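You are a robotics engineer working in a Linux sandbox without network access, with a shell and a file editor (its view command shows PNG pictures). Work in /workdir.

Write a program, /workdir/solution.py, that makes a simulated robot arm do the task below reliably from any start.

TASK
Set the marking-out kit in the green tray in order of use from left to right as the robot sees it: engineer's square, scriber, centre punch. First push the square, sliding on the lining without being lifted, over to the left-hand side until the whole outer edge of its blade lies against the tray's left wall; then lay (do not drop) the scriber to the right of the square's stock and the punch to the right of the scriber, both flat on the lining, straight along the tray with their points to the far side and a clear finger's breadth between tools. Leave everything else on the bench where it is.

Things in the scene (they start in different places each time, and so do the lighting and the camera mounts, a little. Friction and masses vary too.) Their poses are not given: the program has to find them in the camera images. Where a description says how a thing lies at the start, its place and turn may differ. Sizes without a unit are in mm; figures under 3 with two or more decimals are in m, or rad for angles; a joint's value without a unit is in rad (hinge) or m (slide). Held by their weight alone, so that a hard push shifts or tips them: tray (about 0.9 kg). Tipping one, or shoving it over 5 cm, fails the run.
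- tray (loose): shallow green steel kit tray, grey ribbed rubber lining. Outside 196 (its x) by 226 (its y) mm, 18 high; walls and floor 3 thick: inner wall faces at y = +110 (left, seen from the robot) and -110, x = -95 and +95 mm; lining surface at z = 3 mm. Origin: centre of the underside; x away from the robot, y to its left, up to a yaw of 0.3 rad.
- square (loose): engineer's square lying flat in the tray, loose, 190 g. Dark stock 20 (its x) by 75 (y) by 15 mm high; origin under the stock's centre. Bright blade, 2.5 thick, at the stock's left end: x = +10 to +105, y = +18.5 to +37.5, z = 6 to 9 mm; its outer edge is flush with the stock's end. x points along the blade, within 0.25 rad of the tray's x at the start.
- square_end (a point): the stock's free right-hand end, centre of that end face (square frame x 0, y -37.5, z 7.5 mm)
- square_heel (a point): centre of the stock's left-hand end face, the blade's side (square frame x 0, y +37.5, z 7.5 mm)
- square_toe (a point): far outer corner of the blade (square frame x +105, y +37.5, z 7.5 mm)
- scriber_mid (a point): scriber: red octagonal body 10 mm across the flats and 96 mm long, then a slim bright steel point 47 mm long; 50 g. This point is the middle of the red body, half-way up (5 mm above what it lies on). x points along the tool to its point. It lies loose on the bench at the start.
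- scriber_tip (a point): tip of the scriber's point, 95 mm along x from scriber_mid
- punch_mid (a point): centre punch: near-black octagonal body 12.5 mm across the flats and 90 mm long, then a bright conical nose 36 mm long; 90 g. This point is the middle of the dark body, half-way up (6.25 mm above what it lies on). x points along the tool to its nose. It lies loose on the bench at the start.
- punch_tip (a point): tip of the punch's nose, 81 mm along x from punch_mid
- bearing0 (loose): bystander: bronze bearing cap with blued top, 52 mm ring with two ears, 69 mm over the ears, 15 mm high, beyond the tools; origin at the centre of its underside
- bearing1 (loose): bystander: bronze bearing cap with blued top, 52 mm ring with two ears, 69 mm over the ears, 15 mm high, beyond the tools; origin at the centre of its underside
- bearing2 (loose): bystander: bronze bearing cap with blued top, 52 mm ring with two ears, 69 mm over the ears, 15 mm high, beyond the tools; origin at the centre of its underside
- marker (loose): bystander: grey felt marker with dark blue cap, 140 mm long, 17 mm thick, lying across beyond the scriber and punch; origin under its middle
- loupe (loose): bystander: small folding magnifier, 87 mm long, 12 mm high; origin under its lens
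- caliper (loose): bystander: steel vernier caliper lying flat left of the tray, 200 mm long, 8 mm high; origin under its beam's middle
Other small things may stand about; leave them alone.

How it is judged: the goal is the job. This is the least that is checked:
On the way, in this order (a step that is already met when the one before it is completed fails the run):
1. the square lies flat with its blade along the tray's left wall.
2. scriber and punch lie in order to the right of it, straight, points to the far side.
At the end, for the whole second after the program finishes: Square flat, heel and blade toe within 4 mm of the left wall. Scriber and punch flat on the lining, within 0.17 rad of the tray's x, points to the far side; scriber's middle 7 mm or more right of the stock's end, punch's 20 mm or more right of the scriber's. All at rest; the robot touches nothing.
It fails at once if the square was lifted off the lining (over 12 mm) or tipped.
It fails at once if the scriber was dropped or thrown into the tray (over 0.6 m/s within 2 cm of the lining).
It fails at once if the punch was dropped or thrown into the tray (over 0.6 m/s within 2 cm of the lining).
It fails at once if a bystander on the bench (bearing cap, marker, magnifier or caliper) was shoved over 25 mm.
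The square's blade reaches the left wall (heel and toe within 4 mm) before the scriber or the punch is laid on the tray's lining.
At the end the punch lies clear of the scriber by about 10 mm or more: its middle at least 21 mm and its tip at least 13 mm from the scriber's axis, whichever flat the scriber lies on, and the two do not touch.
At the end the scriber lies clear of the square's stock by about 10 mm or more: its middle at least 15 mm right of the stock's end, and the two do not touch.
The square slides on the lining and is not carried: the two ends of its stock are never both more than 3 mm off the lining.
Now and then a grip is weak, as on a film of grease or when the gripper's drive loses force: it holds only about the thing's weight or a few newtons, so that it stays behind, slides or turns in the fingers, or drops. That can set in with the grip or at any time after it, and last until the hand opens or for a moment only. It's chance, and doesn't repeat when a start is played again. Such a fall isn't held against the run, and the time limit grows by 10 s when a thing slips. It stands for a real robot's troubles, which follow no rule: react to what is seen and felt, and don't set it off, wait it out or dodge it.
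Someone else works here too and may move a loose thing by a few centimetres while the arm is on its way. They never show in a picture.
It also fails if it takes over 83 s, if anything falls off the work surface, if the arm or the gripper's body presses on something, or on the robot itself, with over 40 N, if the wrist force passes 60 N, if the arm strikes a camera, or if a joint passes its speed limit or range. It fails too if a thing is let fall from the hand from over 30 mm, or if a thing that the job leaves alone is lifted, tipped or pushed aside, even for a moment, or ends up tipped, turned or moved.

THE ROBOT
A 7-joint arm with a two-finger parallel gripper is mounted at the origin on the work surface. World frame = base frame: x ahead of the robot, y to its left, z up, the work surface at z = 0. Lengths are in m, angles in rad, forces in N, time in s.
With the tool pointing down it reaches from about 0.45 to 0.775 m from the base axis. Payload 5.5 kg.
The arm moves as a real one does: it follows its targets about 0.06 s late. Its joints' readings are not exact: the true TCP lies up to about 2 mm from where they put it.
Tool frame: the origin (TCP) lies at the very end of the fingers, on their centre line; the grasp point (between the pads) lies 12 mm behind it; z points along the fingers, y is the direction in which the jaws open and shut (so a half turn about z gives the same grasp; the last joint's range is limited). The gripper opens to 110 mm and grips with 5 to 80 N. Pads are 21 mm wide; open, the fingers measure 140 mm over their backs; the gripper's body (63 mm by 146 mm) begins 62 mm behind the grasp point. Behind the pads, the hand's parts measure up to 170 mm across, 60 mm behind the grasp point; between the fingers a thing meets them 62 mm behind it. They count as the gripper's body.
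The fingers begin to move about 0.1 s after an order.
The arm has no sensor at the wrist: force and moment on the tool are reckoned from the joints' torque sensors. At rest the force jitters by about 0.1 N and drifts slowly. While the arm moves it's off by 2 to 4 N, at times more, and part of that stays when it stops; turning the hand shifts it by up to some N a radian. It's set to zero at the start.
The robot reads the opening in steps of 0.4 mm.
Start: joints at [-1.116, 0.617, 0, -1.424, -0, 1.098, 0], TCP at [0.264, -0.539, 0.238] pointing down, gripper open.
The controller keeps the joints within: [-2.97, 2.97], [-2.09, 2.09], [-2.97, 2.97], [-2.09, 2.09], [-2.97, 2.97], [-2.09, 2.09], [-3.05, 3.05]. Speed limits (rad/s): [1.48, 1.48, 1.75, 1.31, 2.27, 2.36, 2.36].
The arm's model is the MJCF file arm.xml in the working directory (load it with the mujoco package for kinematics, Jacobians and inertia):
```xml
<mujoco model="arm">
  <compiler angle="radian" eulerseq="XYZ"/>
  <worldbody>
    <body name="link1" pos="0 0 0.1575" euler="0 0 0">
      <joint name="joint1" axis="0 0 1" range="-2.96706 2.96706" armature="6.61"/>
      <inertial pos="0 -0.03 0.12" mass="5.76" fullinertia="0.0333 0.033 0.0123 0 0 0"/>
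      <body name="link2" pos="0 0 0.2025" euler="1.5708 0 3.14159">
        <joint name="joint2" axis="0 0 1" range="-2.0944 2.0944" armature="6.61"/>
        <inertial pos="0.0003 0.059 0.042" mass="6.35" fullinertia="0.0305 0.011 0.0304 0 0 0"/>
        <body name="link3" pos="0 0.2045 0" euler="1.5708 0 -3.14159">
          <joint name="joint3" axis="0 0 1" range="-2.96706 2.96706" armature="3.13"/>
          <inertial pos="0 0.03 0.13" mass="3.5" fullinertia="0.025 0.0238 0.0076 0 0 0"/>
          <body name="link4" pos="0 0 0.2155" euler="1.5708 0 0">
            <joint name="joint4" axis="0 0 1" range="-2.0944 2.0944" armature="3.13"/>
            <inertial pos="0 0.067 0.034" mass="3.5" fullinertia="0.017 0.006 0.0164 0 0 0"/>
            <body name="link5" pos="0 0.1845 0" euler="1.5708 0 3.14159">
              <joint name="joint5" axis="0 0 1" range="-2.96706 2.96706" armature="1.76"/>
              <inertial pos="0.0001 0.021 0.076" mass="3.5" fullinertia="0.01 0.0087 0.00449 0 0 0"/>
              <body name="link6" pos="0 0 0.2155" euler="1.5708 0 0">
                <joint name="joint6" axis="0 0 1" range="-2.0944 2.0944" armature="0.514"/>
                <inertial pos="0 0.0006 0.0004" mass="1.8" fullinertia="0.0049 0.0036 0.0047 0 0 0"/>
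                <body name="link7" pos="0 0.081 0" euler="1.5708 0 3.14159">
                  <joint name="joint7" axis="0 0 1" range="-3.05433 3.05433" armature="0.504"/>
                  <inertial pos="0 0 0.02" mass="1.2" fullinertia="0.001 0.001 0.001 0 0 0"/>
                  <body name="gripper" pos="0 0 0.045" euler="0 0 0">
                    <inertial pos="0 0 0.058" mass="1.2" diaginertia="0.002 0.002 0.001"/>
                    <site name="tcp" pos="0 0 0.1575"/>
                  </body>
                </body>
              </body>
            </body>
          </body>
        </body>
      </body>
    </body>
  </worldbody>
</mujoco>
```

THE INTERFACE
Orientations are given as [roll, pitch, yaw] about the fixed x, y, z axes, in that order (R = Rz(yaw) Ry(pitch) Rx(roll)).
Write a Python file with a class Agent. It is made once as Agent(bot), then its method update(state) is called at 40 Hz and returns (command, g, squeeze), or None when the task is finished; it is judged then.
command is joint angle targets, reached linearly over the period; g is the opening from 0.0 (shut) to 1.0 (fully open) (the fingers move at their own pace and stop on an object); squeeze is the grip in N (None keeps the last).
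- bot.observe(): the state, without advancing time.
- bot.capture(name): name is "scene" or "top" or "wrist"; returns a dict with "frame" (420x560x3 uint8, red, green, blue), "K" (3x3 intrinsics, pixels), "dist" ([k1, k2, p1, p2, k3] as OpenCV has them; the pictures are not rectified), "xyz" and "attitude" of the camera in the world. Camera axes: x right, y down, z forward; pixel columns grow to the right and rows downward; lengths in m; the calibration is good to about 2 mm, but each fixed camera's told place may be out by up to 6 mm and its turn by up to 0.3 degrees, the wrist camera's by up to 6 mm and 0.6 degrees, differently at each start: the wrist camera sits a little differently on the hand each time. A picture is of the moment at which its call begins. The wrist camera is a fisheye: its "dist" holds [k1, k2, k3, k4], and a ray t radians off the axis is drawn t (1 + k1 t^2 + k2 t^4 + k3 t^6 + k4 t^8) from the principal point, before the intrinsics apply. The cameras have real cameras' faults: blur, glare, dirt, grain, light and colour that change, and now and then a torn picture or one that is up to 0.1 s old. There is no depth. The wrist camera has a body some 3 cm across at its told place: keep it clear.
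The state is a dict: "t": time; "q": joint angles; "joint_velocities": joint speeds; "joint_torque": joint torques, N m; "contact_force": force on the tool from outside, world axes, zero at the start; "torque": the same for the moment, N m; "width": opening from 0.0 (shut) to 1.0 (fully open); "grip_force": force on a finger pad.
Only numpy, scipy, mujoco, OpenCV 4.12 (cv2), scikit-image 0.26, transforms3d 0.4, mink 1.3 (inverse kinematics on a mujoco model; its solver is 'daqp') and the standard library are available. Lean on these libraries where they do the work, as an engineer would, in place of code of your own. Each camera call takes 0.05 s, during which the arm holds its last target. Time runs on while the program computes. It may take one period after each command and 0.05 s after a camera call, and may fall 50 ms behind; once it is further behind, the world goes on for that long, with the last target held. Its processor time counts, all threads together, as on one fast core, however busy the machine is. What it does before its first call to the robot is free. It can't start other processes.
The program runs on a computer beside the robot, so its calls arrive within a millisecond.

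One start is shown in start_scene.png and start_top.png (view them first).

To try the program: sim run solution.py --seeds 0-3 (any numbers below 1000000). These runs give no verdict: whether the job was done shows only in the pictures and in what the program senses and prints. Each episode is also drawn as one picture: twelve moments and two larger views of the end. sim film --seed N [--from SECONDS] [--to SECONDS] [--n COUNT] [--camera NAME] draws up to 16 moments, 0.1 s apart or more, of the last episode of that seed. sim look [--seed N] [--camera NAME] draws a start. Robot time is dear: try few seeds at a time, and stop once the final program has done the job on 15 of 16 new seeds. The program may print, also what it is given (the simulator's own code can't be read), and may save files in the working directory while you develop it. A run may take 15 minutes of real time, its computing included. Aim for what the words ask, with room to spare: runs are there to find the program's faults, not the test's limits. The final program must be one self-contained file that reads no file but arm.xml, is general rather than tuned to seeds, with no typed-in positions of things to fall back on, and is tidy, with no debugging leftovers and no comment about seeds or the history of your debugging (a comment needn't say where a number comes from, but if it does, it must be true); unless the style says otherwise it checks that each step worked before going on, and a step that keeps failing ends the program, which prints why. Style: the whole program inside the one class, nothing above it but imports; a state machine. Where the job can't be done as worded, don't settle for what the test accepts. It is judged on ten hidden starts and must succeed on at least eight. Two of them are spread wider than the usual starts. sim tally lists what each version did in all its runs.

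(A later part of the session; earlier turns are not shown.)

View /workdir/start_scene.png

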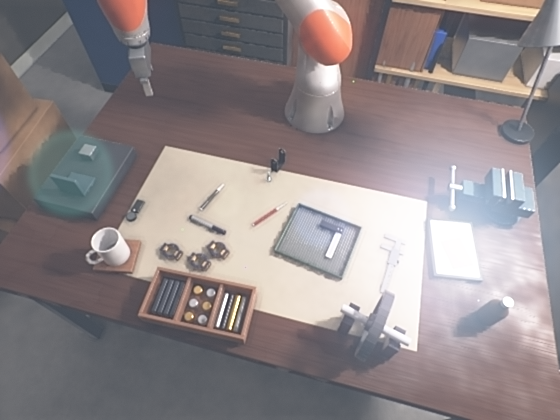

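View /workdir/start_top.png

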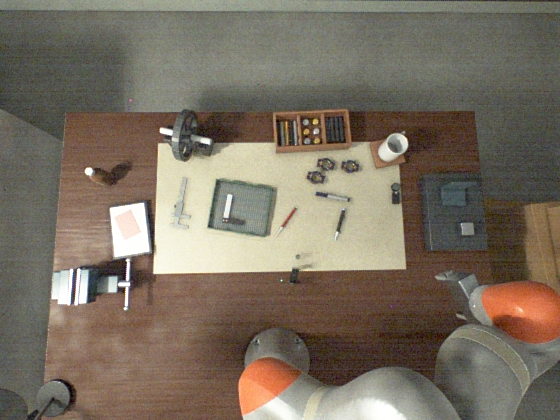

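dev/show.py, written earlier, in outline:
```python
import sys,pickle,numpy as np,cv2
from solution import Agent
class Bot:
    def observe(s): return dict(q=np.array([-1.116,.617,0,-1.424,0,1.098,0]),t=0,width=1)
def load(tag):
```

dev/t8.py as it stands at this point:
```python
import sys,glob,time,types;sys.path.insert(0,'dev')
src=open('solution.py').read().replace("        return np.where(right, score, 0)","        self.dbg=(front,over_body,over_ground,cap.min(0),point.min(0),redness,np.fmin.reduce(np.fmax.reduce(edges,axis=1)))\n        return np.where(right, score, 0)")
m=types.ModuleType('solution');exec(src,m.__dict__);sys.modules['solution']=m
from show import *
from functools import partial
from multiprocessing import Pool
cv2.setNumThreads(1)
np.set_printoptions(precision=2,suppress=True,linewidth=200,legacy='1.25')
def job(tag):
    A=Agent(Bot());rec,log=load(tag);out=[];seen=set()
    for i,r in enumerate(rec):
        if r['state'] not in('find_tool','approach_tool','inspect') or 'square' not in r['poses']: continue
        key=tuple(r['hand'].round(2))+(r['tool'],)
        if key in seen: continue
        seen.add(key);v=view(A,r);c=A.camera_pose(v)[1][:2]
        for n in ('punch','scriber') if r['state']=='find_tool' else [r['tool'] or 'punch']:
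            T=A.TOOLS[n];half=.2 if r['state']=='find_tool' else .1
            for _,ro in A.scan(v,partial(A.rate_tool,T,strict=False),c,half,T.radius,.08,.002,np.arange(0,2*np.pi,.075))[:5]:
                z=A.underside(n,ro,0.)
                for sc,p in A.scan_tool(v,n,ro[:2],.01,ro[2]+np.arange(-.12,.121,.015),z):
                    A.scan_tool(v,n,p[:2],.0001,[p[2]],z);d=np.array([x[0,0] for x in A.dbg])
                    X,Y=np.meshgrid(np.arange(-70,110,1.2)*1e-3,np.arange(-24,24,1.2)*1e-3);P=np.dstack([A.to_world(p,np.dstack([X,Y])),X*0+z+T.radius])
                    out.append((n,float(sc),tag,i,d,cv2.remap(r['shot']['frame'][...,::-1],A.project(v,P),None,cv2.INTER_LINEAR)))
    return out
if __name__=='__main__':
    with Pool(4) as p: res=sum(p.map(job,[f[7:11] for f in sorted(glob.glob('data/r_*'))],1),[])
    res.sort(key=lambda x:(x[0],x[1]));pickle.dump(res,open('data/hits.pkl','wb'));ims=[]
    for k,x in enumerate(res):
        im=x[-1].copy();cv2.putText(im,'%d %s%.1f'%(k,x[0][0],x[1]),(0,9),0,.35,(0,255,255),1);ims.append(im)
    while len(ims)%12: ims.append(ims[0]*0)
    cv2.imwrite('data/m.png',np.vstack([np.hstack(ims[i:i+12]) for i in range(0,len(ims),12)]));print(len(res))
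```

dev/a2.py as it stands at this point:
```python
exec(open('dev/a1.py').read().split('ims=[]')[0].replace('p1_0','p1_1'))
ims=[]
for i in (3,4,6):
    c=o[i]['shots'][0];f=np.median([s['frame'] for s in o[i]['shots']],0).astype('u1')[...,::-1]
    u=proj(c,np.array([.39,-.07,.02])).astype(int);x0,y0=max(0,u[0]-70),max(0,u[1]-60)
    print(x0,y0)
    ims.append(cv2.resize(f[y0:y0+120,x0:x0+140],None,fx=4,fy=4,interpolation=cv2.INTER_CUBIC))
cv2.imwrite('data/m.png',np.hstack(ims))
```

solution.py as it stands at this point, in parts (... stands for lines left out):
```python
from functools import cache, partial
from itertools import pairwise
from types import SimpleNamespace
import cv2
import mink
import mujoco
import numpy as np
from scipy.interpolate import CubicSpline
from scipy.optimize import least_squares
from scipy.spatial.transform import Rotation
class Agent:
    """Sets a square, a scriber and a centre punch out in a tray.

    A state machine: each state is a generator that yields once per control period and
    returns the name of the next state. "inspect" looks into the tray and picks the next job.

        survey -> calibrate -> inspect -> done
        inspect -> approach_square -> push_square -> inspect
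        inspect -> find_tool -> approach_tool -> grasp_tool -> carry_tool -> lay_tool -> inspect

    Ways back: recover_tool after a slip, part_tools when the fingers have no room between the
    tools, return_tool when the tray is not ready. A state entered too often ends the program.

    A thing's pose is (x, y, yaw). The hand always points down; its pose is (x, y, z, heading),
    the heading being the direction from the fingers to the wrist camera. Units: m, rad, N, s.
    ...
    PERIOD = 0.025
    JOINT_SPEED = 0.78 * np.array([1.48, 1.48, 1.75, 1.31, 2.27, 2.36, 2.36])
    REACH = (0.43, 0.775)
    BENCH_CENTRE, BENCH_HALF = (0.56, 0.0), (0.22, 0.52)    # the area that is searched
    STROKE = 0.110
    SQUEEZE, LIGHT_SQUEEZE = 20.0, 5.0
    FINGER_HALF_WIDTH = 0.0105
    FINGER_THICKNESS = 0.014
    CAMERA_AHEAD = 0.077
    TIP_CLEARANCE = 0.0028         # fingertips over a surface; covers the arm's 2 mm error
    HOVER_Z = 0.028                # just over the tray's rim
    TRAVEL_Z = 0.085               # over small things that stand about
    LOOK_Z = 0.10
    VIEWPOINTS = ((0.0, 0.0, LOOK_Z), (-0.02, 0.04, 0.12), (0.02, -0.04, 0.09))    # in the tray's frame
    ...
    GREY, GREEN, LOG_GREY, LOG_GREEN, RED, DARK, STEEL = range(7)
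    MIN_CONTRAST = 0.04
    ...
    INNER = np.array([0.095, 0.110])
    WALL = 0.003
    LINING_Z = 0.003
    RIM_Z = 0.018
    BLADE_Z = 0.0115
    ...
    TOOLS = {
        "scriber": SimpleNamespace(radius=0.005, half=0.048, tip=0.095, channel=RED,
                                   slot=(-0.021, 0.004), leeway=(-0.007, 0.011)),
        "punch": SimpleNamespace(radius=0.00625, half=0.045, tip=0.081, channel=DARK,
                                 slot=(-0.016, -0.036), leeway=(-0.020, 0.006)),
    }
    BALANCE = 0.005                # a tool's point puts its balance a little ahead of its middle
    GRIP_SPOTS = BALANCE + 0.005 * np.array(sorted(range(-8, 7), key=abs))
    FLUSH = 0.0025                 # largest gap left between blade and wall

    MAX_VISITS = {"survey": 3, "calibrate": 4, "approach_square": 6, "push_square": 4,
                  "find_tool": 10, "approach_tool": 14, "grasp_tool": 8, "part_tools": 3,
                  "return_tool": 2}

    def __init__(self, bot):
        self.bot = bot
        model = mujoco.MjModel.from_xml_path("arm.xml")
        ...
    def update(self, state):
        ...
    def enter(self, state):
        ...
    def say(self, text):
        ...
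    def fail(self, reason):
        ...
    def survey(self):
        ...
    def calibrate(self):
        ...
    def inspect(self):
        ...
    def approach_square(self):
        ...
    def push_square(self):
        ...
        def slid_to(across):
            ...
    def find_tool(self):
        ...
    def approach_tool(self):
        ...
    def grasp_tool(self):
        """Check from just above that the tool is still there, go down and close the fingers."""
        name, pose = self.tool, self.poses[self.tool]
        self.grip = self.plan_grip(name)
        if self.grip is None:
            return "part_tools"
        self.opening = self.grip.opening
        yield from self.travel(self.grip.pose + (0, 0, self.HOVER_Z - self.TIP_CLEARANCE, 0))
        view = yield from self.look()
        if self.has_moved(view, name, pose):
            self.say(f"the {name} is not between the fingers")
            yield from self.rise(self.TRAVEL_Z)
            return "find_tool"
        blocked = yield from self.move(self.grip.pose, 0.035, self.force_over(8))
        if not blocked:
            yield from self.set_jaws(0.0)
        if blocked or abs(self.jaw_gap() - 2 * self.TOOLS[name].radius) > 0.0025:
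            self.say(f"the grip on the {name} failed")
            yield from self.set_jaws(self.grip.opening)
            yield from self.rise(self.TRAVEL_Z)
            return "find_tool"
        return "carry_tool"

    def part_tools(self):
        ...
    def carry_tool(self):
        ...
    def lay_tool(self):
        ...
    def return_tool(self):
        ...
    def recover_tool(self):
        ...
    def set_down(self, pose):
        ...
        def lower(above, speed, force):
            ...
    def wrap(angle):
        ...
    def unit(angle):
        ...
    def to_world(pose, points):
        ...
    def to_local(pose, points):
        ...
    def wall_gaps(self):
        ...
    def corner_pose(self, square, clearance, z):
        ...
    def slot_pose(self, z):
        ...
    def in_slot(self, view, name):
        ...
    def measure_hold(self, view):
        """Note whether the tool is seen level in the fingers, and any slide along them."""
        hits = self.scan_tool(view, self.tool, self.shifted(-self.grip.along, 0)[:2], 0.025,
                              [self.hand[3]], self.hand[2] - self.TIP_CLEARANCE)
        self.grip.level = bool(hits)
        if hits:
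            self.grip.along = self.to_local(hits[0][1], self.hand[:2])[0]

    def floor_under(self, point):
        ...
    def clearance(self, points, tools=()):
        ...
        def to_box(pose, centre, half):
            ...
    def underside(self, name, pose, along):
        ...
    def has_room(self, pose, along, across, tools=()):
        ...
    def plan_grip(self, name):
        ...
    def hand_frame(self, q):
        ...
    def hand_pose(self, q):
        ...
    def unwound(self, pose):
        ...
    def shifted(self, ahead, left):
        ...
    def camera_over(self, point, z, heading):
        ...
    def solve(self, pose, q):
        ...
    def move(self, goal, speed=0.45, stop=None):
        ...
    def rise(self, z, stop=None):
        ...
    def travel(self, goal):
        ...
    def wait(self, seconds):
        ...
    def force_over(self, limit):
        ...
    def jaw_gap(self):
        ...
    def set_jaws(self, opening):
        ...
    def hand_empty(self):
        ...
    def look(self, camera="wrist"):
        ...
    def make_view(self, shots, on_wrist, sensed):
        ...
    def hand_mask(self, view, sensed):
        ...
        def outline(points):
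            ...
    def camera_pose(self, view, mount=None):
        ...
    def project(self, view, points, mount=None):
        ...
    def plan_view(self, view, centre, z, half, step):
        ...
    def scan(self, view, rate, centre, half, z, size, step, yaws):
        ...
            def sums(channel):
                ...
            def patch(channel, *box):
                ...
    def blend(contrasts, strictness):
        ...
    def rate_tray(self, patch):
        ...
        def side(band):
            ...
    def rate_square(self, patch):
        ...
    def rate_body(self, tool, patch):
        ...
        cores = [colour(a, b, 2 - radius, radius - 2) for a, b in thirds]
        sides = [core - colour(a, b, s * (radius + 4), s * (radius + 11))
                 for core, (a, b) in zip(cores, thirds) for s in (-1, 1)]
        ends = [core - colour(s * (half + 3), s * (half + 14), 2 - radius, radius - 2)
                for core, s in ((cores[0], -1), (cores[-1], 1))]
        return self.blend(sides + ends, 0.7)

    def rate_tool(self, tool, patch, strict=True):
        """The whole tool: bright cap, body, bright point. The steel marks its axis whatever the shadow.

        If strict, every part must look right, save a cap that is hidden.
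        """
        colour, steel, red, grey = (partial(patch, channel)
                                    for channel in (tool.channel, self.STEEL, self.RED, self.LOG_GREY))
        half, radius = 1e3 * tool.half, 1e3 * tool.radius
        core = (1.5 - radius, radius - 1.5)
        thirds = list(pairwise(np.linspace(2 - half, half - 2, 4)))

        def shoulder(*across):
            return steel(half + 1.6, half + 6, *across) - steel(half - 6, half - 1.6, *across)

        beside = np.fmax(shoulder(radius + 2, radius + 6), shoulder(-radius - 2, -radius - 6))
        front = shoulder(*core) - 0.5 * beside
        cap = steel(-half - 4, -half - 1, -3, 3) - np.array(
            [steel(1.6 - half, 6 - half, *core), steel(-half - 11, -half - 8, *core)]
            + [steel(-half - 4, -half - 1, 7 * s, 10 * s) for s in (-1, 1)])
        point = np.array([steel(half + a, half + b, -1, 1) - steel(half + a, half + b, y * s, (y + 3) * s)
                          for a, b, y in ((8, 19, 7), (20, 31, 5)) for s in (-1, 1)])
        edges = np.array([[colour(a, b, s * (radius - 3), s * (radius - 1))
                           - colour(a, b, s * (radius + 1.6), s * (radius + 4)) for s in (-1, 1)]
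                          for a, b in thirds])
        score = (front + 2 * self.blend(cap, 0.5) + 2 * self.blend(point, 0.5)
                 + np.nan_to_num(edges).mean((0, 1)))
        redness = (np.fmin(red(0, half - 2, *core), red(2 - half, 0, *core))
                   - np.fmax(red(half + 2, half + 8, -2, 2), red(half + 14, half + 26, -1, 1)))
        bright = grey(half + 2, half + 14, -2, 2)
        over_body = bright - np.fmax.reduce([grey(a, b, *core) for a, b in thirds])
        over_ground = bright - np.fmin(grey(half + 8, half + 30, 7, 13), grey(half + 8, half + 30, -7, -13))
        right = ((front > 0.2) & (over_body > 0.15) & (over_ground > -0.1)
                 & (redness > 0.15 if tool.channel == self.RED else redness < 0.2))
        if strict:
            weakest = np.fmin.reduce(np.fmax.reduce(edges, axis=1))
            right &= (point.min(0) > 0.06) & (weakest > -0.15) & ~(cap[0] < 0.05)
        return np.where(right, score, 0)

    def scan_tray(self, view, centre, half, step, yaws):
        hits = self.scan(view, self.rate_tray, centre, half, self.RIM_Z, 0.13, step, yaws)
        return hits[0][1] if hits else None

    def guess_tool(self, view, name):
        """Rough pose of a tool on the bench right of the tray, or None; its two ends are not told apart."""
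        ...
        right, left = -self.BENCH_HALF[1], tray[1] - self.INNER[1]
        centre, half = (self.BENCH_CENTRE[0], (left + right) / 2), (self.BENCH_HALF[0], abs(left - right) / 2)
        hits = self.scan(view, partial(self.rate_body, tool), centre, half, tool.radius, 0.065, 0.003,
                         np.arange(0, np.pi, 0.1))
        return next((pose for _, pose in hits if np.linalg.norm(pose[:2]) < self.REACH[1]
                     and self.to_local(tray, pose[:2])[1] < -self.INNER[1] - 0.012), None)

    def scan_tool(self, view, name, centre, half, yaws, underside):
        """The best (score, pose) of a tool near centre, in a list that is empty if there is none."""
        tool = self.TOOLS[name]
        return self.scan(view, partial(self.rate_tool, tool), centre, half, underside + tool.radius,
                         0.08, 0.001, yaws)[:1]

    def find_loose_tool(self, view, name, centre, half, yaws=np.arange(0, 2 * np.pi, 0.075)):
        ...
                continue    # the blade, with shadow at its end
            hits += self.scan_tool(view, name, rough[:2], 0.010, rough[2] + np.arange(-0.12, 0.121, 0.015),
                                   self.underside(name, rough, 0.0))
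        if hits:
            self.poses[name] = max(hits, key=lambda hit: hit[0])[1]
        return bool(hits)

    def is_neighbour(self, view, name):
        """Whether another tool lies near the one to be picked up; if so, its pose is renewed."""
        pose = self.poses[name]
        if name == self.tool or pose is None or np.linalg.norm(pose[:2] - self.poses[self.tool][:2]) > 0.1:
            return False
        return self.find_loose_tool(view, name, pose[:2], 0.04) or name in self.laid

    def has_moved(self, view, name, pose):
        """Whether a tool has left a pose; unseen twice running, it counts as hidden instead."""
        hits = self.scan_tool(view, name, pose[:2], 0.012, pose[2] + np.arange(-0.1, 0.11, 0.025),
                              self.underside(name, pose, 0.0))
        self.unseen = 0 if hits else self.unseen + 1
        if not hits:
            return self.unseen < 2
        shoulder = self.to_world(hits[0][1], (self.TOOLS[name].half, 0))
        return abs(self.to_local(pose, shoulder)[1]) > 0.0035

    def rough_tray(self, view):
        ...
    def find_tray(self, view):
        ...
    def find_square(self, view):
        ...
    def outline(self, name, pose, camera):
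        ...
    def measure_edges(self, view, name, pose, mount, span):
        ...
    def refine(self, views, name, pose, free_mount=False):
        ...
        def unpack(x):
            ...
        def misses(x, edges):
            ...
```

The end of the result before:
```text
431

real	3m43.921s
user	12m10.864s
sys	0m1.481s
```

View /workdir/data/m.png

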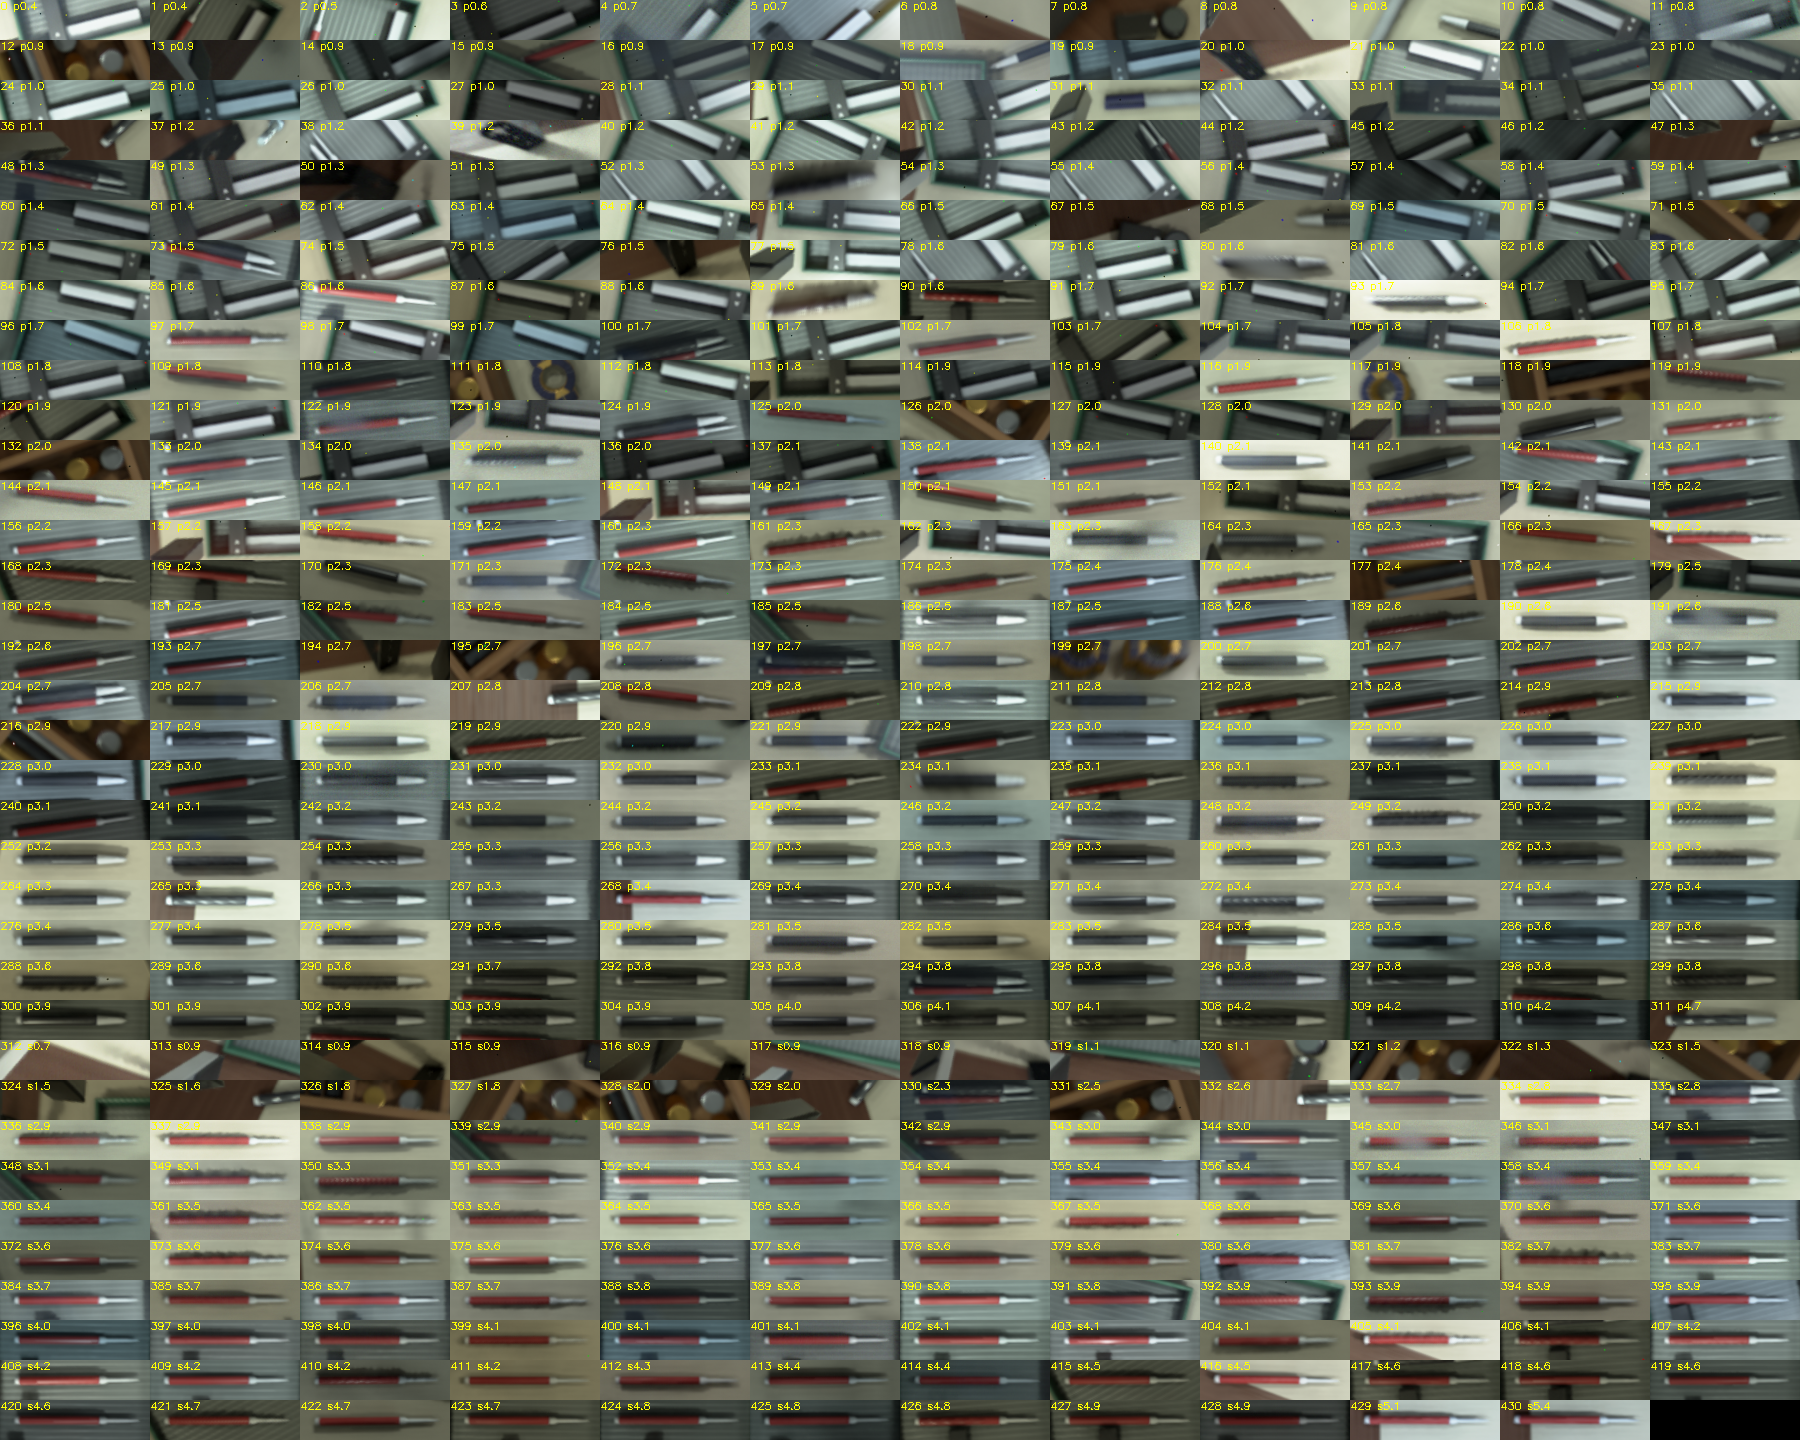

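```bash
cd /workdir; python - <<'E'
s=open('solution.py').read()
a=s.index("    def rate_tool");b=s.index("    def scan_tray")
s=s[:a]+'''    def tool_contrasts(self, tool, patch):
        """How each part of a tool (bright cap, body, bright point) stands out from what is next to it."""
        colour, steel, red, grey = (partial(patch, channel)
                                    for channel in (tool.channel, self.STEEL, self.RED, self.LOG_GREY))
        half, radius = 1e3 * tool.half, 1e3 * tool.radius
        core = (1.5 - radius, radius - 1.5)
        thirds = list(pairwise(np.linspace(2 - half, half - 2, 4)))

        def step(*across):
            return steel(half + 1.6, half + 6, *across) - steel(half - 6, half - 1.6, *across)

        collar = (half + 2, half + 10, -2, 2)
        return SimpleNamespace(
            shoulder=step(*core) - 0.5 * np.fmax(step(radius + 2, radius + 6), step(-radius - 2, -radius - 6)),
            cap=steel(-half - 4, -half - 1, -3, 3) - np.array(
                [steel(1.6 - half, 6 - half, *core), steel(-half - 11, -half - 8, *core)]
                + [steel(-half - 4, -half - 1, 7 * s, 10 * s) for s in (-1, 1)]),
            point=np.array([steel(half + a, half + b, -1, 1) - steel(half + a, half + b, y * s, (y + 3) * s)
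                            for a, b, y in ((8, 19, 7), (20, 31, 5)) for s in (-1, 1)]),
            sides=np.array([[colour(a, b, s * (radius - 3), s * (radius - 1))
                             - colour(a, b, s * (radius + 1.6), s * (radius + 4)) for s in (-1, 1)]
                            for a, b in thirds]),
            redness=np.array([red(a, b, *core) for a, b in thirds]) - red(*collar),
            darkness=grey(*collar) - np.array([grey(a, b, *core) for a, b in thirds]))

    def rate_tool(self, tool, patch):
        """The whole tool. Its bright steel marks the axis wherever its shadow falls."""
        c = self.tool_contrasts(tool, patch)
        score = (c.shoulder + 2 * self.blend(c.cap, 0.5) + 2 * self.blend(c.point, 0.5)
                 + np.nan_to_num(c.sides).mean((0, 1)))
        return np.where(np.fmin.reduce(c.darkness) > 0.1, score, 0)

'''+s[b:]
open('dev/cand.py','w').write(s)
E
cat > dev/t9.py <<'E'
import sys,glob,time,types;sys.path.insert(0,'dev')
import cand;sys.modules['solution']=cand
from show import *
from functools import partial
from multiprocessing import Pool
cv2.setNumThreads(1)
def job(tag):
    A=Agent(Bot());rec,log=load(tag);out=[];seen=set()
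    for i,r in enumerate(rec):
        if r['state'] not in('find_tool','approach_tool','inspect') or 'square' not in r['poses']: continue
        key=tuple(r['hand'].round(2))+(r['tool'],)
        if key in seen: continue
        seen.add(key);v=view(A,r);c=A.camera_pose(v)[1][:2]
        for n in ('punch','scriber') if r['state']=='find_tool' else [r['tool'] or 'punch']:
            T=A.TOOLS[n];half=.17 if r['state']=='find_tool' else .09
            for rank,(_,ro) in enumerate(A.scan(v,partial(A.rate_tool,T),c,half,T.radius,.08,.002,np.arange(0,2*np.pi,.075))[:5]):
                z=A.underside(n,ro,0.)
                for sc,p in A.scan(v,partial(A.rate_tool,T),ro[:2],.01,z+T.radius,.08,.001,ro[2]+np.arange(-.12,.121,.015))[:1]:
                    box=[]
                    def f(patch): box.append(A.tool_contrasts(T,patch));return box[0].shoulder*0
                    A.scan(v,f,p[:2],.0001,z+T.radius,.08,.001,[p[2]]);d={k:x[...,0,0] for k,x in vars(box[0]).items()}
                    X,Y=np.meshgrid(np.arange(-70,110,1.2)*1e-3,np.arange(-24,24,1.2)*1e-3);P=np.dstack([A.to_world(p,np.dstack([X,Y])),X*0+z+T.radius])
                    out.append((n,float(sc),tag,i,d,rank,cv2.remap(r['shot']['frame'][...,::-1],A.project(v,P),None,cv2.INTER_LINEAR)))
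    return out
if __name__=='__main__':
    with Pool(4) as p: res=sum(p.map(job,[f[7:11] for f in sorted(glob.glob('data/r_*'))],1),[])
    res.sort(key=lambda x:(x[0],x[1]));pickle.dump(res,open('data/hits.pkl','wb'))
E
cat > dev/t10.py <<'E'
import pickle,numpy as np,cv2,warnings
warnings.simplefilter('ignore')
res=pickle.load(open('data/hits.pkl','rb'))
def feats(x):
    d=x[4];return dict(sh=d['shoulder'],cap=d['cap'].min(),pt=d['point'].min(),side=np.fmin.reduce(np.fmax.reduce(d['sides'],1)),dark=np.fmin.reduce(d['darkness']),rmin=np.median(d['redness']),rmax=np.abs(d['redness']).max())
def ok(x):
    f=feats(x);return f['sh']>.2 and f['cap']>.04 and f['pt']>.08 and f['side']>-.1 and (f['rmin']>.2 if x[0]=='scriber' else f['rmax']<.17)
def sheet(items):
    ims=[]
    for k,x in items:
        im=x[-1].copy();cv2.putText(im,'%d %s%.1f'%(k,x[0][0],x[1]),(0,9),0,.35,(0,255,255),1);ims.append(im)
    while len(ims)%12: ims.append(ims[0]*0)
    return np.vstack([np.hstack(ims[i:i+12]) for i in range(0,len(ims),12)]+[np.full((14,1800,3),255,'u1')])
acc=[(k,x) for k,x in enumerate(res) if ok(x)];rej=[(k,x) for k,x in enumerate(res) if not ok(x) and x[1]>2.0]
cv2.imwrite('data/m.png',np.vstack([sheet(acc),sheet(rej)]));print(len(res),len(acc),len(rej),np.bincount([x[5] for k,x in acc]))
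for n in('punch','scriber'):
    for key in feats(res[0]): 
        v=sorted((round(float(feats(x)[key]),2),k) for k,x in acc if x[0]==n);print(n,key,v[:5],v[-3:])
E
python dev/t9.py; python dev/t10.py
```

View /workdir/data/m.png

```text
1456 207 242 [198   5   1   0   3]
punch sh [(0.21, 503), (0.21, 524), (0.29, 702), (0.32, 314), (0.32, 807)] [(1.02, 819), (1.03, 800), (1.03, 817)]
punch cap [(0.06, 524), (0.06, 575), (0.12, 314), (0.14, 632), (0.15, 585)] [(0.7, 775), (0.81, 824), (0.85, 795)]
punch pt [(0.09, 487), (0.14, 547), (0.15, 314), (0.23, 636), (0.27, 722)] [(0.76, 820), (0.83, 807), (0.83, 823)]
punch side [(-0.06, 775), (-0.06, 776), (-0.01, 632), (-0.01, 795), (0.0, 799)] [(0.7, 796), (0.72, 756), (0.74, 800)]
punch dark [(0.23, 632), (0.41, 487), (0.45, 697), (0.5, 314), (0.56, 585)] [(1.17, 821), (1.19, 822), (1.25, 743)]
punch rmin [(-0.05, 596), (-0.05, 714), (-0.05, 716), (-0.04, 652), (-0.04, 686)] [(0.02, 800), (0.02, 802), (0.06, 524)]
punch rmax [(0.0, 705), (0.0, 755), (0.0, 756), (0.0, 770), (0.0, 772)] [(0.06, 702), (0.08, 547), (0.1, 524)]
scriber sh [(0.88, 1353), (1.0, 1363), (1.02, 1344), (1.03, 1359), (1.06, 1345)] [(1.71, 1448), (1.73, 1451), (1.91, 1437)]
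scriber cap [(0.1, 1367), (0.11, 1361), (0.12, 1356), (0.12, 1365), (0.15, 1354)] [(0.8, 1441), (1.38, 1454), (1.38, 1455)]
scriber pt [(0.18, 1362), (0.2, 1454), (0.23, 1345), (0.23, 1430), (0.24, 1354)] [(0.54, 1450), (0.56, 1446), (0.56, 1451)]
scriber side [(0.12, 1364), (0.27, 1382), (0.31, 1356), (0.36, 1361), (0.36, 1367)] [(0.82, 1449), (0.83, 1444), (0.95, 1453)]
scriber dark [(0.36, 1362), (0.38, 1363), (0.38, 1364), (0.39, 1355), (0.42, 1397)] [(0.8, 1451), (0.85, 1453), (0.88, 1439)]
scriber rmin [(0.31, 1382), (0.33, 1363), (0.41, 1364), (0.47, 1368), (0.47, 1372)] [(0.78, 1439), (0.78, 1450), (0.89, 1453)]
scriber rmax [(0.42, 1363), (0.5, 1373), (0.51, 1368), (0.51, 1408), (0.52, 1344)] [(0.79, 1447), (0.8, 1450), (0.91, 1453)]
```

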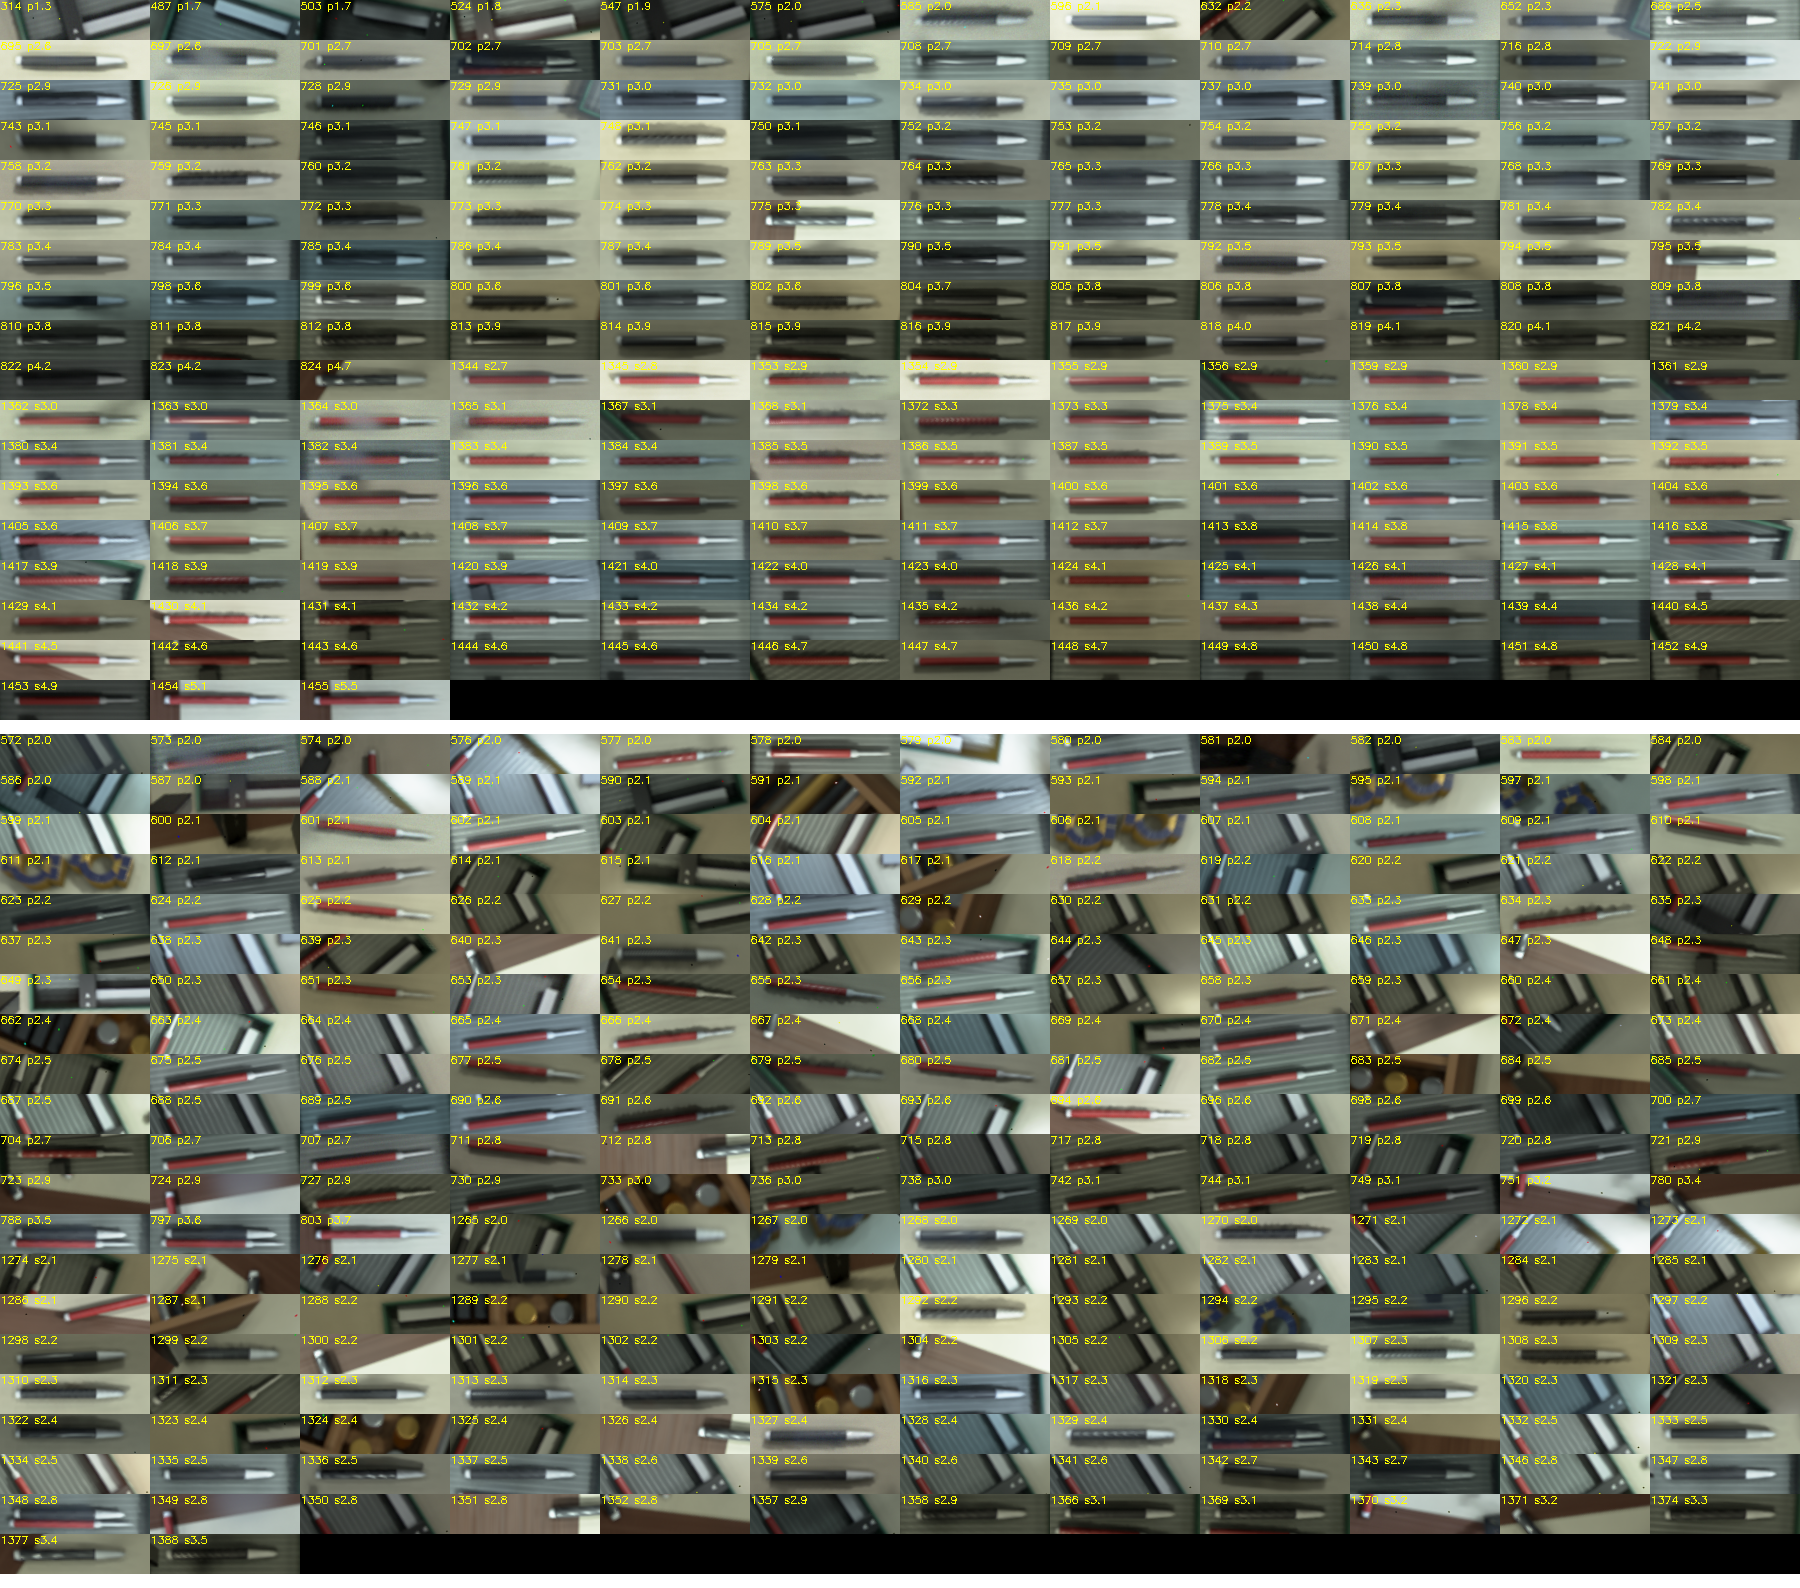

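```bash
cd /workdir; python - <<'E'
import pickle,numpy as np
res=pickle.load(open('data/hits.pkl','rb'))
for k in (641,788,797,1348,702,807,1330): print(k,res[k][2:4],{a:np.round(b,2).tolist() for a,b in res[k][4].items() if a in('shoulder','cap','point','redness')})
s=open('dev/cand.py').read()
def rep(a,b):
    global s
    assert a in s,a
    s=s.replace(a,b)
rep('''    def rate_tool(self, tool, patch):
        """The whole tool. Its bright steel marks the axis wherever its shadow falls."""
''','''    def right_colour(self, tool, contrasts):
        if tool.channel == self.RED:
            return np.fmax.reduce(contrasts.redness) > 0.25
        return np.fmax.reduce(np.abs(contrasts.redness)) < 0.17

    def rate_tool(self, tool, patch, by_colour=False):
        """The whole tool. Its bright steel marks the axis wherever its shadow falls."""
''')
rep('''        return np.where(np.fmin.reduce(c.darkness) > 0.1, score, 0)
''','''        score = np.where(np.fmin.reduce(c.darkness) > 0.1, score, 0)
        return score * self.right_colour(tool, c) if by_colour else score

    def passes_for_tool(self, tool, patch, whole):
        """Whether every part looks right. The cap and the sides count only if the whole tool is in view."""
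        c = self.tool_contrasts(tool, patch)
        beside_other = (np.sort(c.point, axis=0)[2] > 0.3) & (c.cap[:2].min(0) > 0.2)
        right = self.right_colour(tool, c) & (c.shoulder > 0.2) & ((c.point.min(0) > 0.08) | beside_other)
        if whole:
            right &= (c.cap.min(0) > 0.04) & (c.sides.max(1).min(0) > -0.12)
        return right.astype(float)
''')
a=s.index("    def scan_tool");b=s.index("    def is_neighbour")
s=s[:a]+'''    def fit_tool(self, view, name, centre, half, yaws, underside, whole=False):
        """The best (score, pose) of a tool near centre, or None if what lies there is not that tool."""
        tool = self.TOOLS[name]
        z = underside + tool.radius
        for score, pose in self.scan(view, partial(self.rate_tool, tool), centre, half, z, 0.08, 0.001, yaws)[:1]:
            check = partial(self.passes_for_tool, tool, whole=whole)
            if self.scan(view, check, pose[:2], 0.0, z, 0.08, 0.001, [pose[2]]):
                return SimpleNamespace(score=score, pose=pose)
        return None

    def find_loose_tool(self, view, name, centre, half, yaws=np.arange(0, 2 * np.pi, 0.075)):
        """Note the pose of a tool that lies within half of centre. Returns whether it was found."""
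        tool, best = self.TOOLS[name], None
        for _, rough in self.scan(view, partial(self.rate_tool, tool, by_colour=True), centre, half,
                                  self.floor_under(centre) + tool.radius, 0.08, 0.002, yaws)[:5]:
            fit = self.fit_tool(view, name, rough[:2], 0.010, rough[2] + np.arange(-0.12, 0.121, 0.015),
                                self.underside(name, rough, 0.0), whole=True)
            if fit is None:
                continue
            x, y = self.to_local(self.poses["square"], self.to_world(fit.pose, (tool.half + 0.012, 0)))
            on_blade = 0 < x < 0.11 and 0.015 < y < 0.041       # the blade can pass for a point
            if not on_blade and (best is None or fit.score > best.score):
                best = fit
        if best is not None:
            self.poses[name] = best.pose
        return best is not None

'''+s[b:]
rep("The best (score, pose) of a tool near","The best score and pose of a tool near")
rep('''        hits = self.scan_tool(view, name, pose[:2], 0.012, pose[2] + np.arange(-0.1, 0.11, 0.025),
                              self.underside(name, pose, 0.0))
        self.unseen = 0 if hits else self.unseen + 1
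        if not hits:
            return self.unseen < 2
        shoulder = self.to_world(hits[0][1], (''','''        fit = self.fit_tool(view, name, pose[:2], 0.012, pose[2] + np.arange(-0.1, 0.11, 0.025),
                            self.underside(name, pose, 0.0))
        self.unseen = 0 if fit else self.unseen + 1
        if not fit:
            return self.unseen < 2
        shoulder = self.to_world(fit.pose, (''')
rep('''        hits = self.scan_tool(view, self.tool, self.shifted(-self.grip.along, 0)[:2], 0.025,
                              [self.hand[3]], self.hand[2] - self.TIP_CLEARANCE)
        self.grip.level = bool(hits)
        if hits:
            self.grip.along = self.to_local(hits[0][1], self.hand[:2])[0]''','''        fit = self.fit_tool(view, self.tool, self.shifted(-self.grip.along, 0)[:2], 0.025,
                            [self.hand[3]], self.hand[2] - self.TIP_CLEARANCE)
        self.grip.level = fit is not None
        if fit:
            self.grip.along = self.to_local(fit.pose, self.hand[:2])[0]''')
open('solution.py','w').write(s)
s=open('dev/tail.py').read()
a=s.index("    def scan_tool");b=s.index("    def enter")
s=s[:a]+'''    def fit_tool(s,view,name,centre,half,yaws,z,whole=False):
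        h=super().fit_tool(view,name,centre,half,yaws,z,whole)
        if h: view.rec['fits'].append((name,h.pose,z+s.TOOLS[name].radius,h.pose))
        if not whole and not h: print('   UNSEEN',s.state)
        return h
'''+s[b:]
open('dev/tail.py','w').write(s)
E
cat > dev/t11.py <<'E'
import sys,glob;sys.path.insert(0,'dev')
from show import *
from multiprocessing import Pool
from types import SimpleNamespace
cv2.setNumThreads(1)
def job(tag):
    A=Agent(Bot());rec,log=load(tag);out=[];seen=set();msg=[]
    for i,r in enumerate(rec):
        if 'square' not in r['poses'] or not r['on_wrist']: continue
        v=view(A,r);c=A.camera_pose(v)[1][:2];A.unseen=0
        if r['state']=='grasp_tool': msg.append('g%d%s'%(i,'MOVED' if A.has_moved(v,r['tool'],A.poses[r['tool']]) else ''))
        if r['state']=='carry_tool':
            A.grip=SimpleNamespace(along=.005);A.measure_hold(v);msg.append('h%d:%s'%(i,'%.0f'%(A.grip.along*1e3) if A.grip.level else 'UNSEEN'))
        if r['state'] not in('find_tool','approach_tool','inspect'): continue
        for n in ('punch','scriber'):
            T=A.TOOLS[n];ok=A.find_loose_tool(v,n,c,.13)
            if not ok:
                if n==r['tool']: msg.append('%s%d:NONE'%(r['state'][0],i))
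                continue
            p=A.poses[n];z=A.underside(n,p,0.)
            X,Y=np.meshgrid(np.arange(-70,110,1.2)*1e-3,np.arange(-24,24,1.2)*1e-3);P=np.dstack([A.to_world(p,np.dstack([X,Y])),X*0+z+T.radius])
            im=cv2.remap(r['shot']['frame'][...,::-1],A.project(v,P),None,cv2.INTER_LINEAR);cv2.putText(im,'%s %d'%(tag,i),(0,9),0,.35,(0,255,255),1);out.append((n,im))
    print(tag,*msg,flush=True);return out
if __name__=='__main__':
    with Pool(4) as p: res=sum(p.map(job,sys.argv[1:] or [f[7:11] for f in sorted(glob.glob('data/r_*'))],1),[])
    ims=[im for n,im in sorted(res,key=lambda x:x[0])]
    while len(ims)%12: ims.append(ims[0]*0)
    cv2.imwrite('data/m.png',np.vstack([np.hstack(ims[i:i+12]) for i in range(0,len(ims),12)]))
E
python dev/t11.py
```

View /workdir/data/m.png

```text
641 ('0618', 7) {'shoulder': 0.7900000214576721, 'cap': [nan, nan, nan, nan], 'point': [0.6800000071525574, 0.8700000047683716, 0.5600000023841858, 0.5899999737739563], 'redness': [0.0, 0.009999999776482582, 0.0]}
788 ('9373', 19) {'shoulder': 0.05000000074505806, 'cap': [0.9100000262260437, 0.6399999856948853, 0.75, 1.75], 'point': [0.7599999904632568, 0.6499999761581421, 0.75, 0.7799999713897705], 'redness': [-0.009999999776482582, -0.019999999552965164, -0.019999999552965164]}
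797 ('9373', 20) {'shoulder': 0.09000000357627869, 'cap': [0.8899999856948853, 0.5299999713897705, 0.7200000286102295, 1.6299999952316284], 'point': [0.8799999952316284, 0.7400000095367432, 0.8299999833106995, 0.8899999856948853], 'redness': [0.019999999552965164, 0.009999999776482582, -0.0]}
1348 ('9373', 19) {'shoulder': 0.2199999988079071, 'cap': [0.8299999833106995, 0.6100000143051147, 0.7400000095367432, 1.6699999570846558], 'point': [0.699999988079071, 0.6899999976158142, 0.5600000023841858, 0.6899999976158142], 'redness': [-0.019999999552965164, -0.029999999329447746, -0.019999999552965164]}
702 ('9272', 20) {'shoulder': 0.28999999165534973, 'cap': [0.47999998927116394, 0.49000000953674316, 0.5299999713897705, 0.9300000071525574], 'point': [0.9200000166893005, 0.5400000214576721, 0.7699999809265137, 0.699999988079071], 'redness': [-0.05999999865889549, -0.019999999552965164, -0.019999999552965164]}
807 ('9272', 21) {'shoulder': 0.3199999928474426, 'cap': [0.7799999713897705, 0.6700000166893005, 0.7300000190734863, 1.3700000047683716], 'point': [1.0199999809265137, 0.8299999833106995, 0.9100000262260437, 0.8299999833106995], 'redness': [-0.019999999552965164, -0.019999999552965164, -0.009999999776482582]}
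1330 ('9272', 20) {'shoulder': 0.36000001430511475, 'cap': [0.4099999964237213, 0.4399999976158142, 0.5600000023841858, 0.8199999928474426], 'point': [1.0199999809265137, 0.49000000953674316, 0.6600000262260437, 0.6399999856948853], 'redness': [-0.05999999865889549, -0.019999999552965164, -0.009999999776482582]}
1013 g10 h11:5 g15 h16:5
0618 g9 h10:5 g14 h15:5
1970 g10 h11:6 g15 h16:6
4036 g9 h10:5 g14 h15:5
3227 g10 h11:5 g15 h16:5
3208 g10 h11:5
4987 g9 h10:6 g14 h15:5
5402 g9 h10:5 g14 h15:4
5531 g10 h11:6
4541 g9 g12 h13:4 g17 h18:UNSEEN g21 g26 h27:4 g33
5968 g9 h10:6 g14 h15:6
6121 g9 h10:4 g14 h15:4
6484 g10 h11:4 g15 h16:4
7791 g9 h10:5 g14 h15:5
7894 g9 h10:5 g14 h15:5
8199 g10 h11:5
8079 g10 h11:6 g15 g18 h19:5
8693 g10 h11:5 g15 h16:6
8607 g9 g12 h13:6 g17 g20 h21:5
9011 g10MOVED h11:5 g15 h16:5
7215 g9 h10:5 f12:NONE a13:NONE a14:NONE a15:NONE a16:NONE a17:NONE a18:NONE g19MOVED f20:NONE a21:NONE a22:NONE a23:NONE g24MOVED f25:NONE a26:NONE a27:NONE a28:NONE a29:NONE a30:NONE
9214 g9 h10:5 g14 h15:5
9276 g9 h10:5 g14 h15:5
9480 g10 h11:5 g15 h16:7
9272 g9 g13 h14:5 g18 h19:UNSEEN g24 h25:5
9373 g9 g12 h13:6 g17 h18:UNSEEN f19:NONE a20:NONE g23 h24:5 g30 h31:21
```

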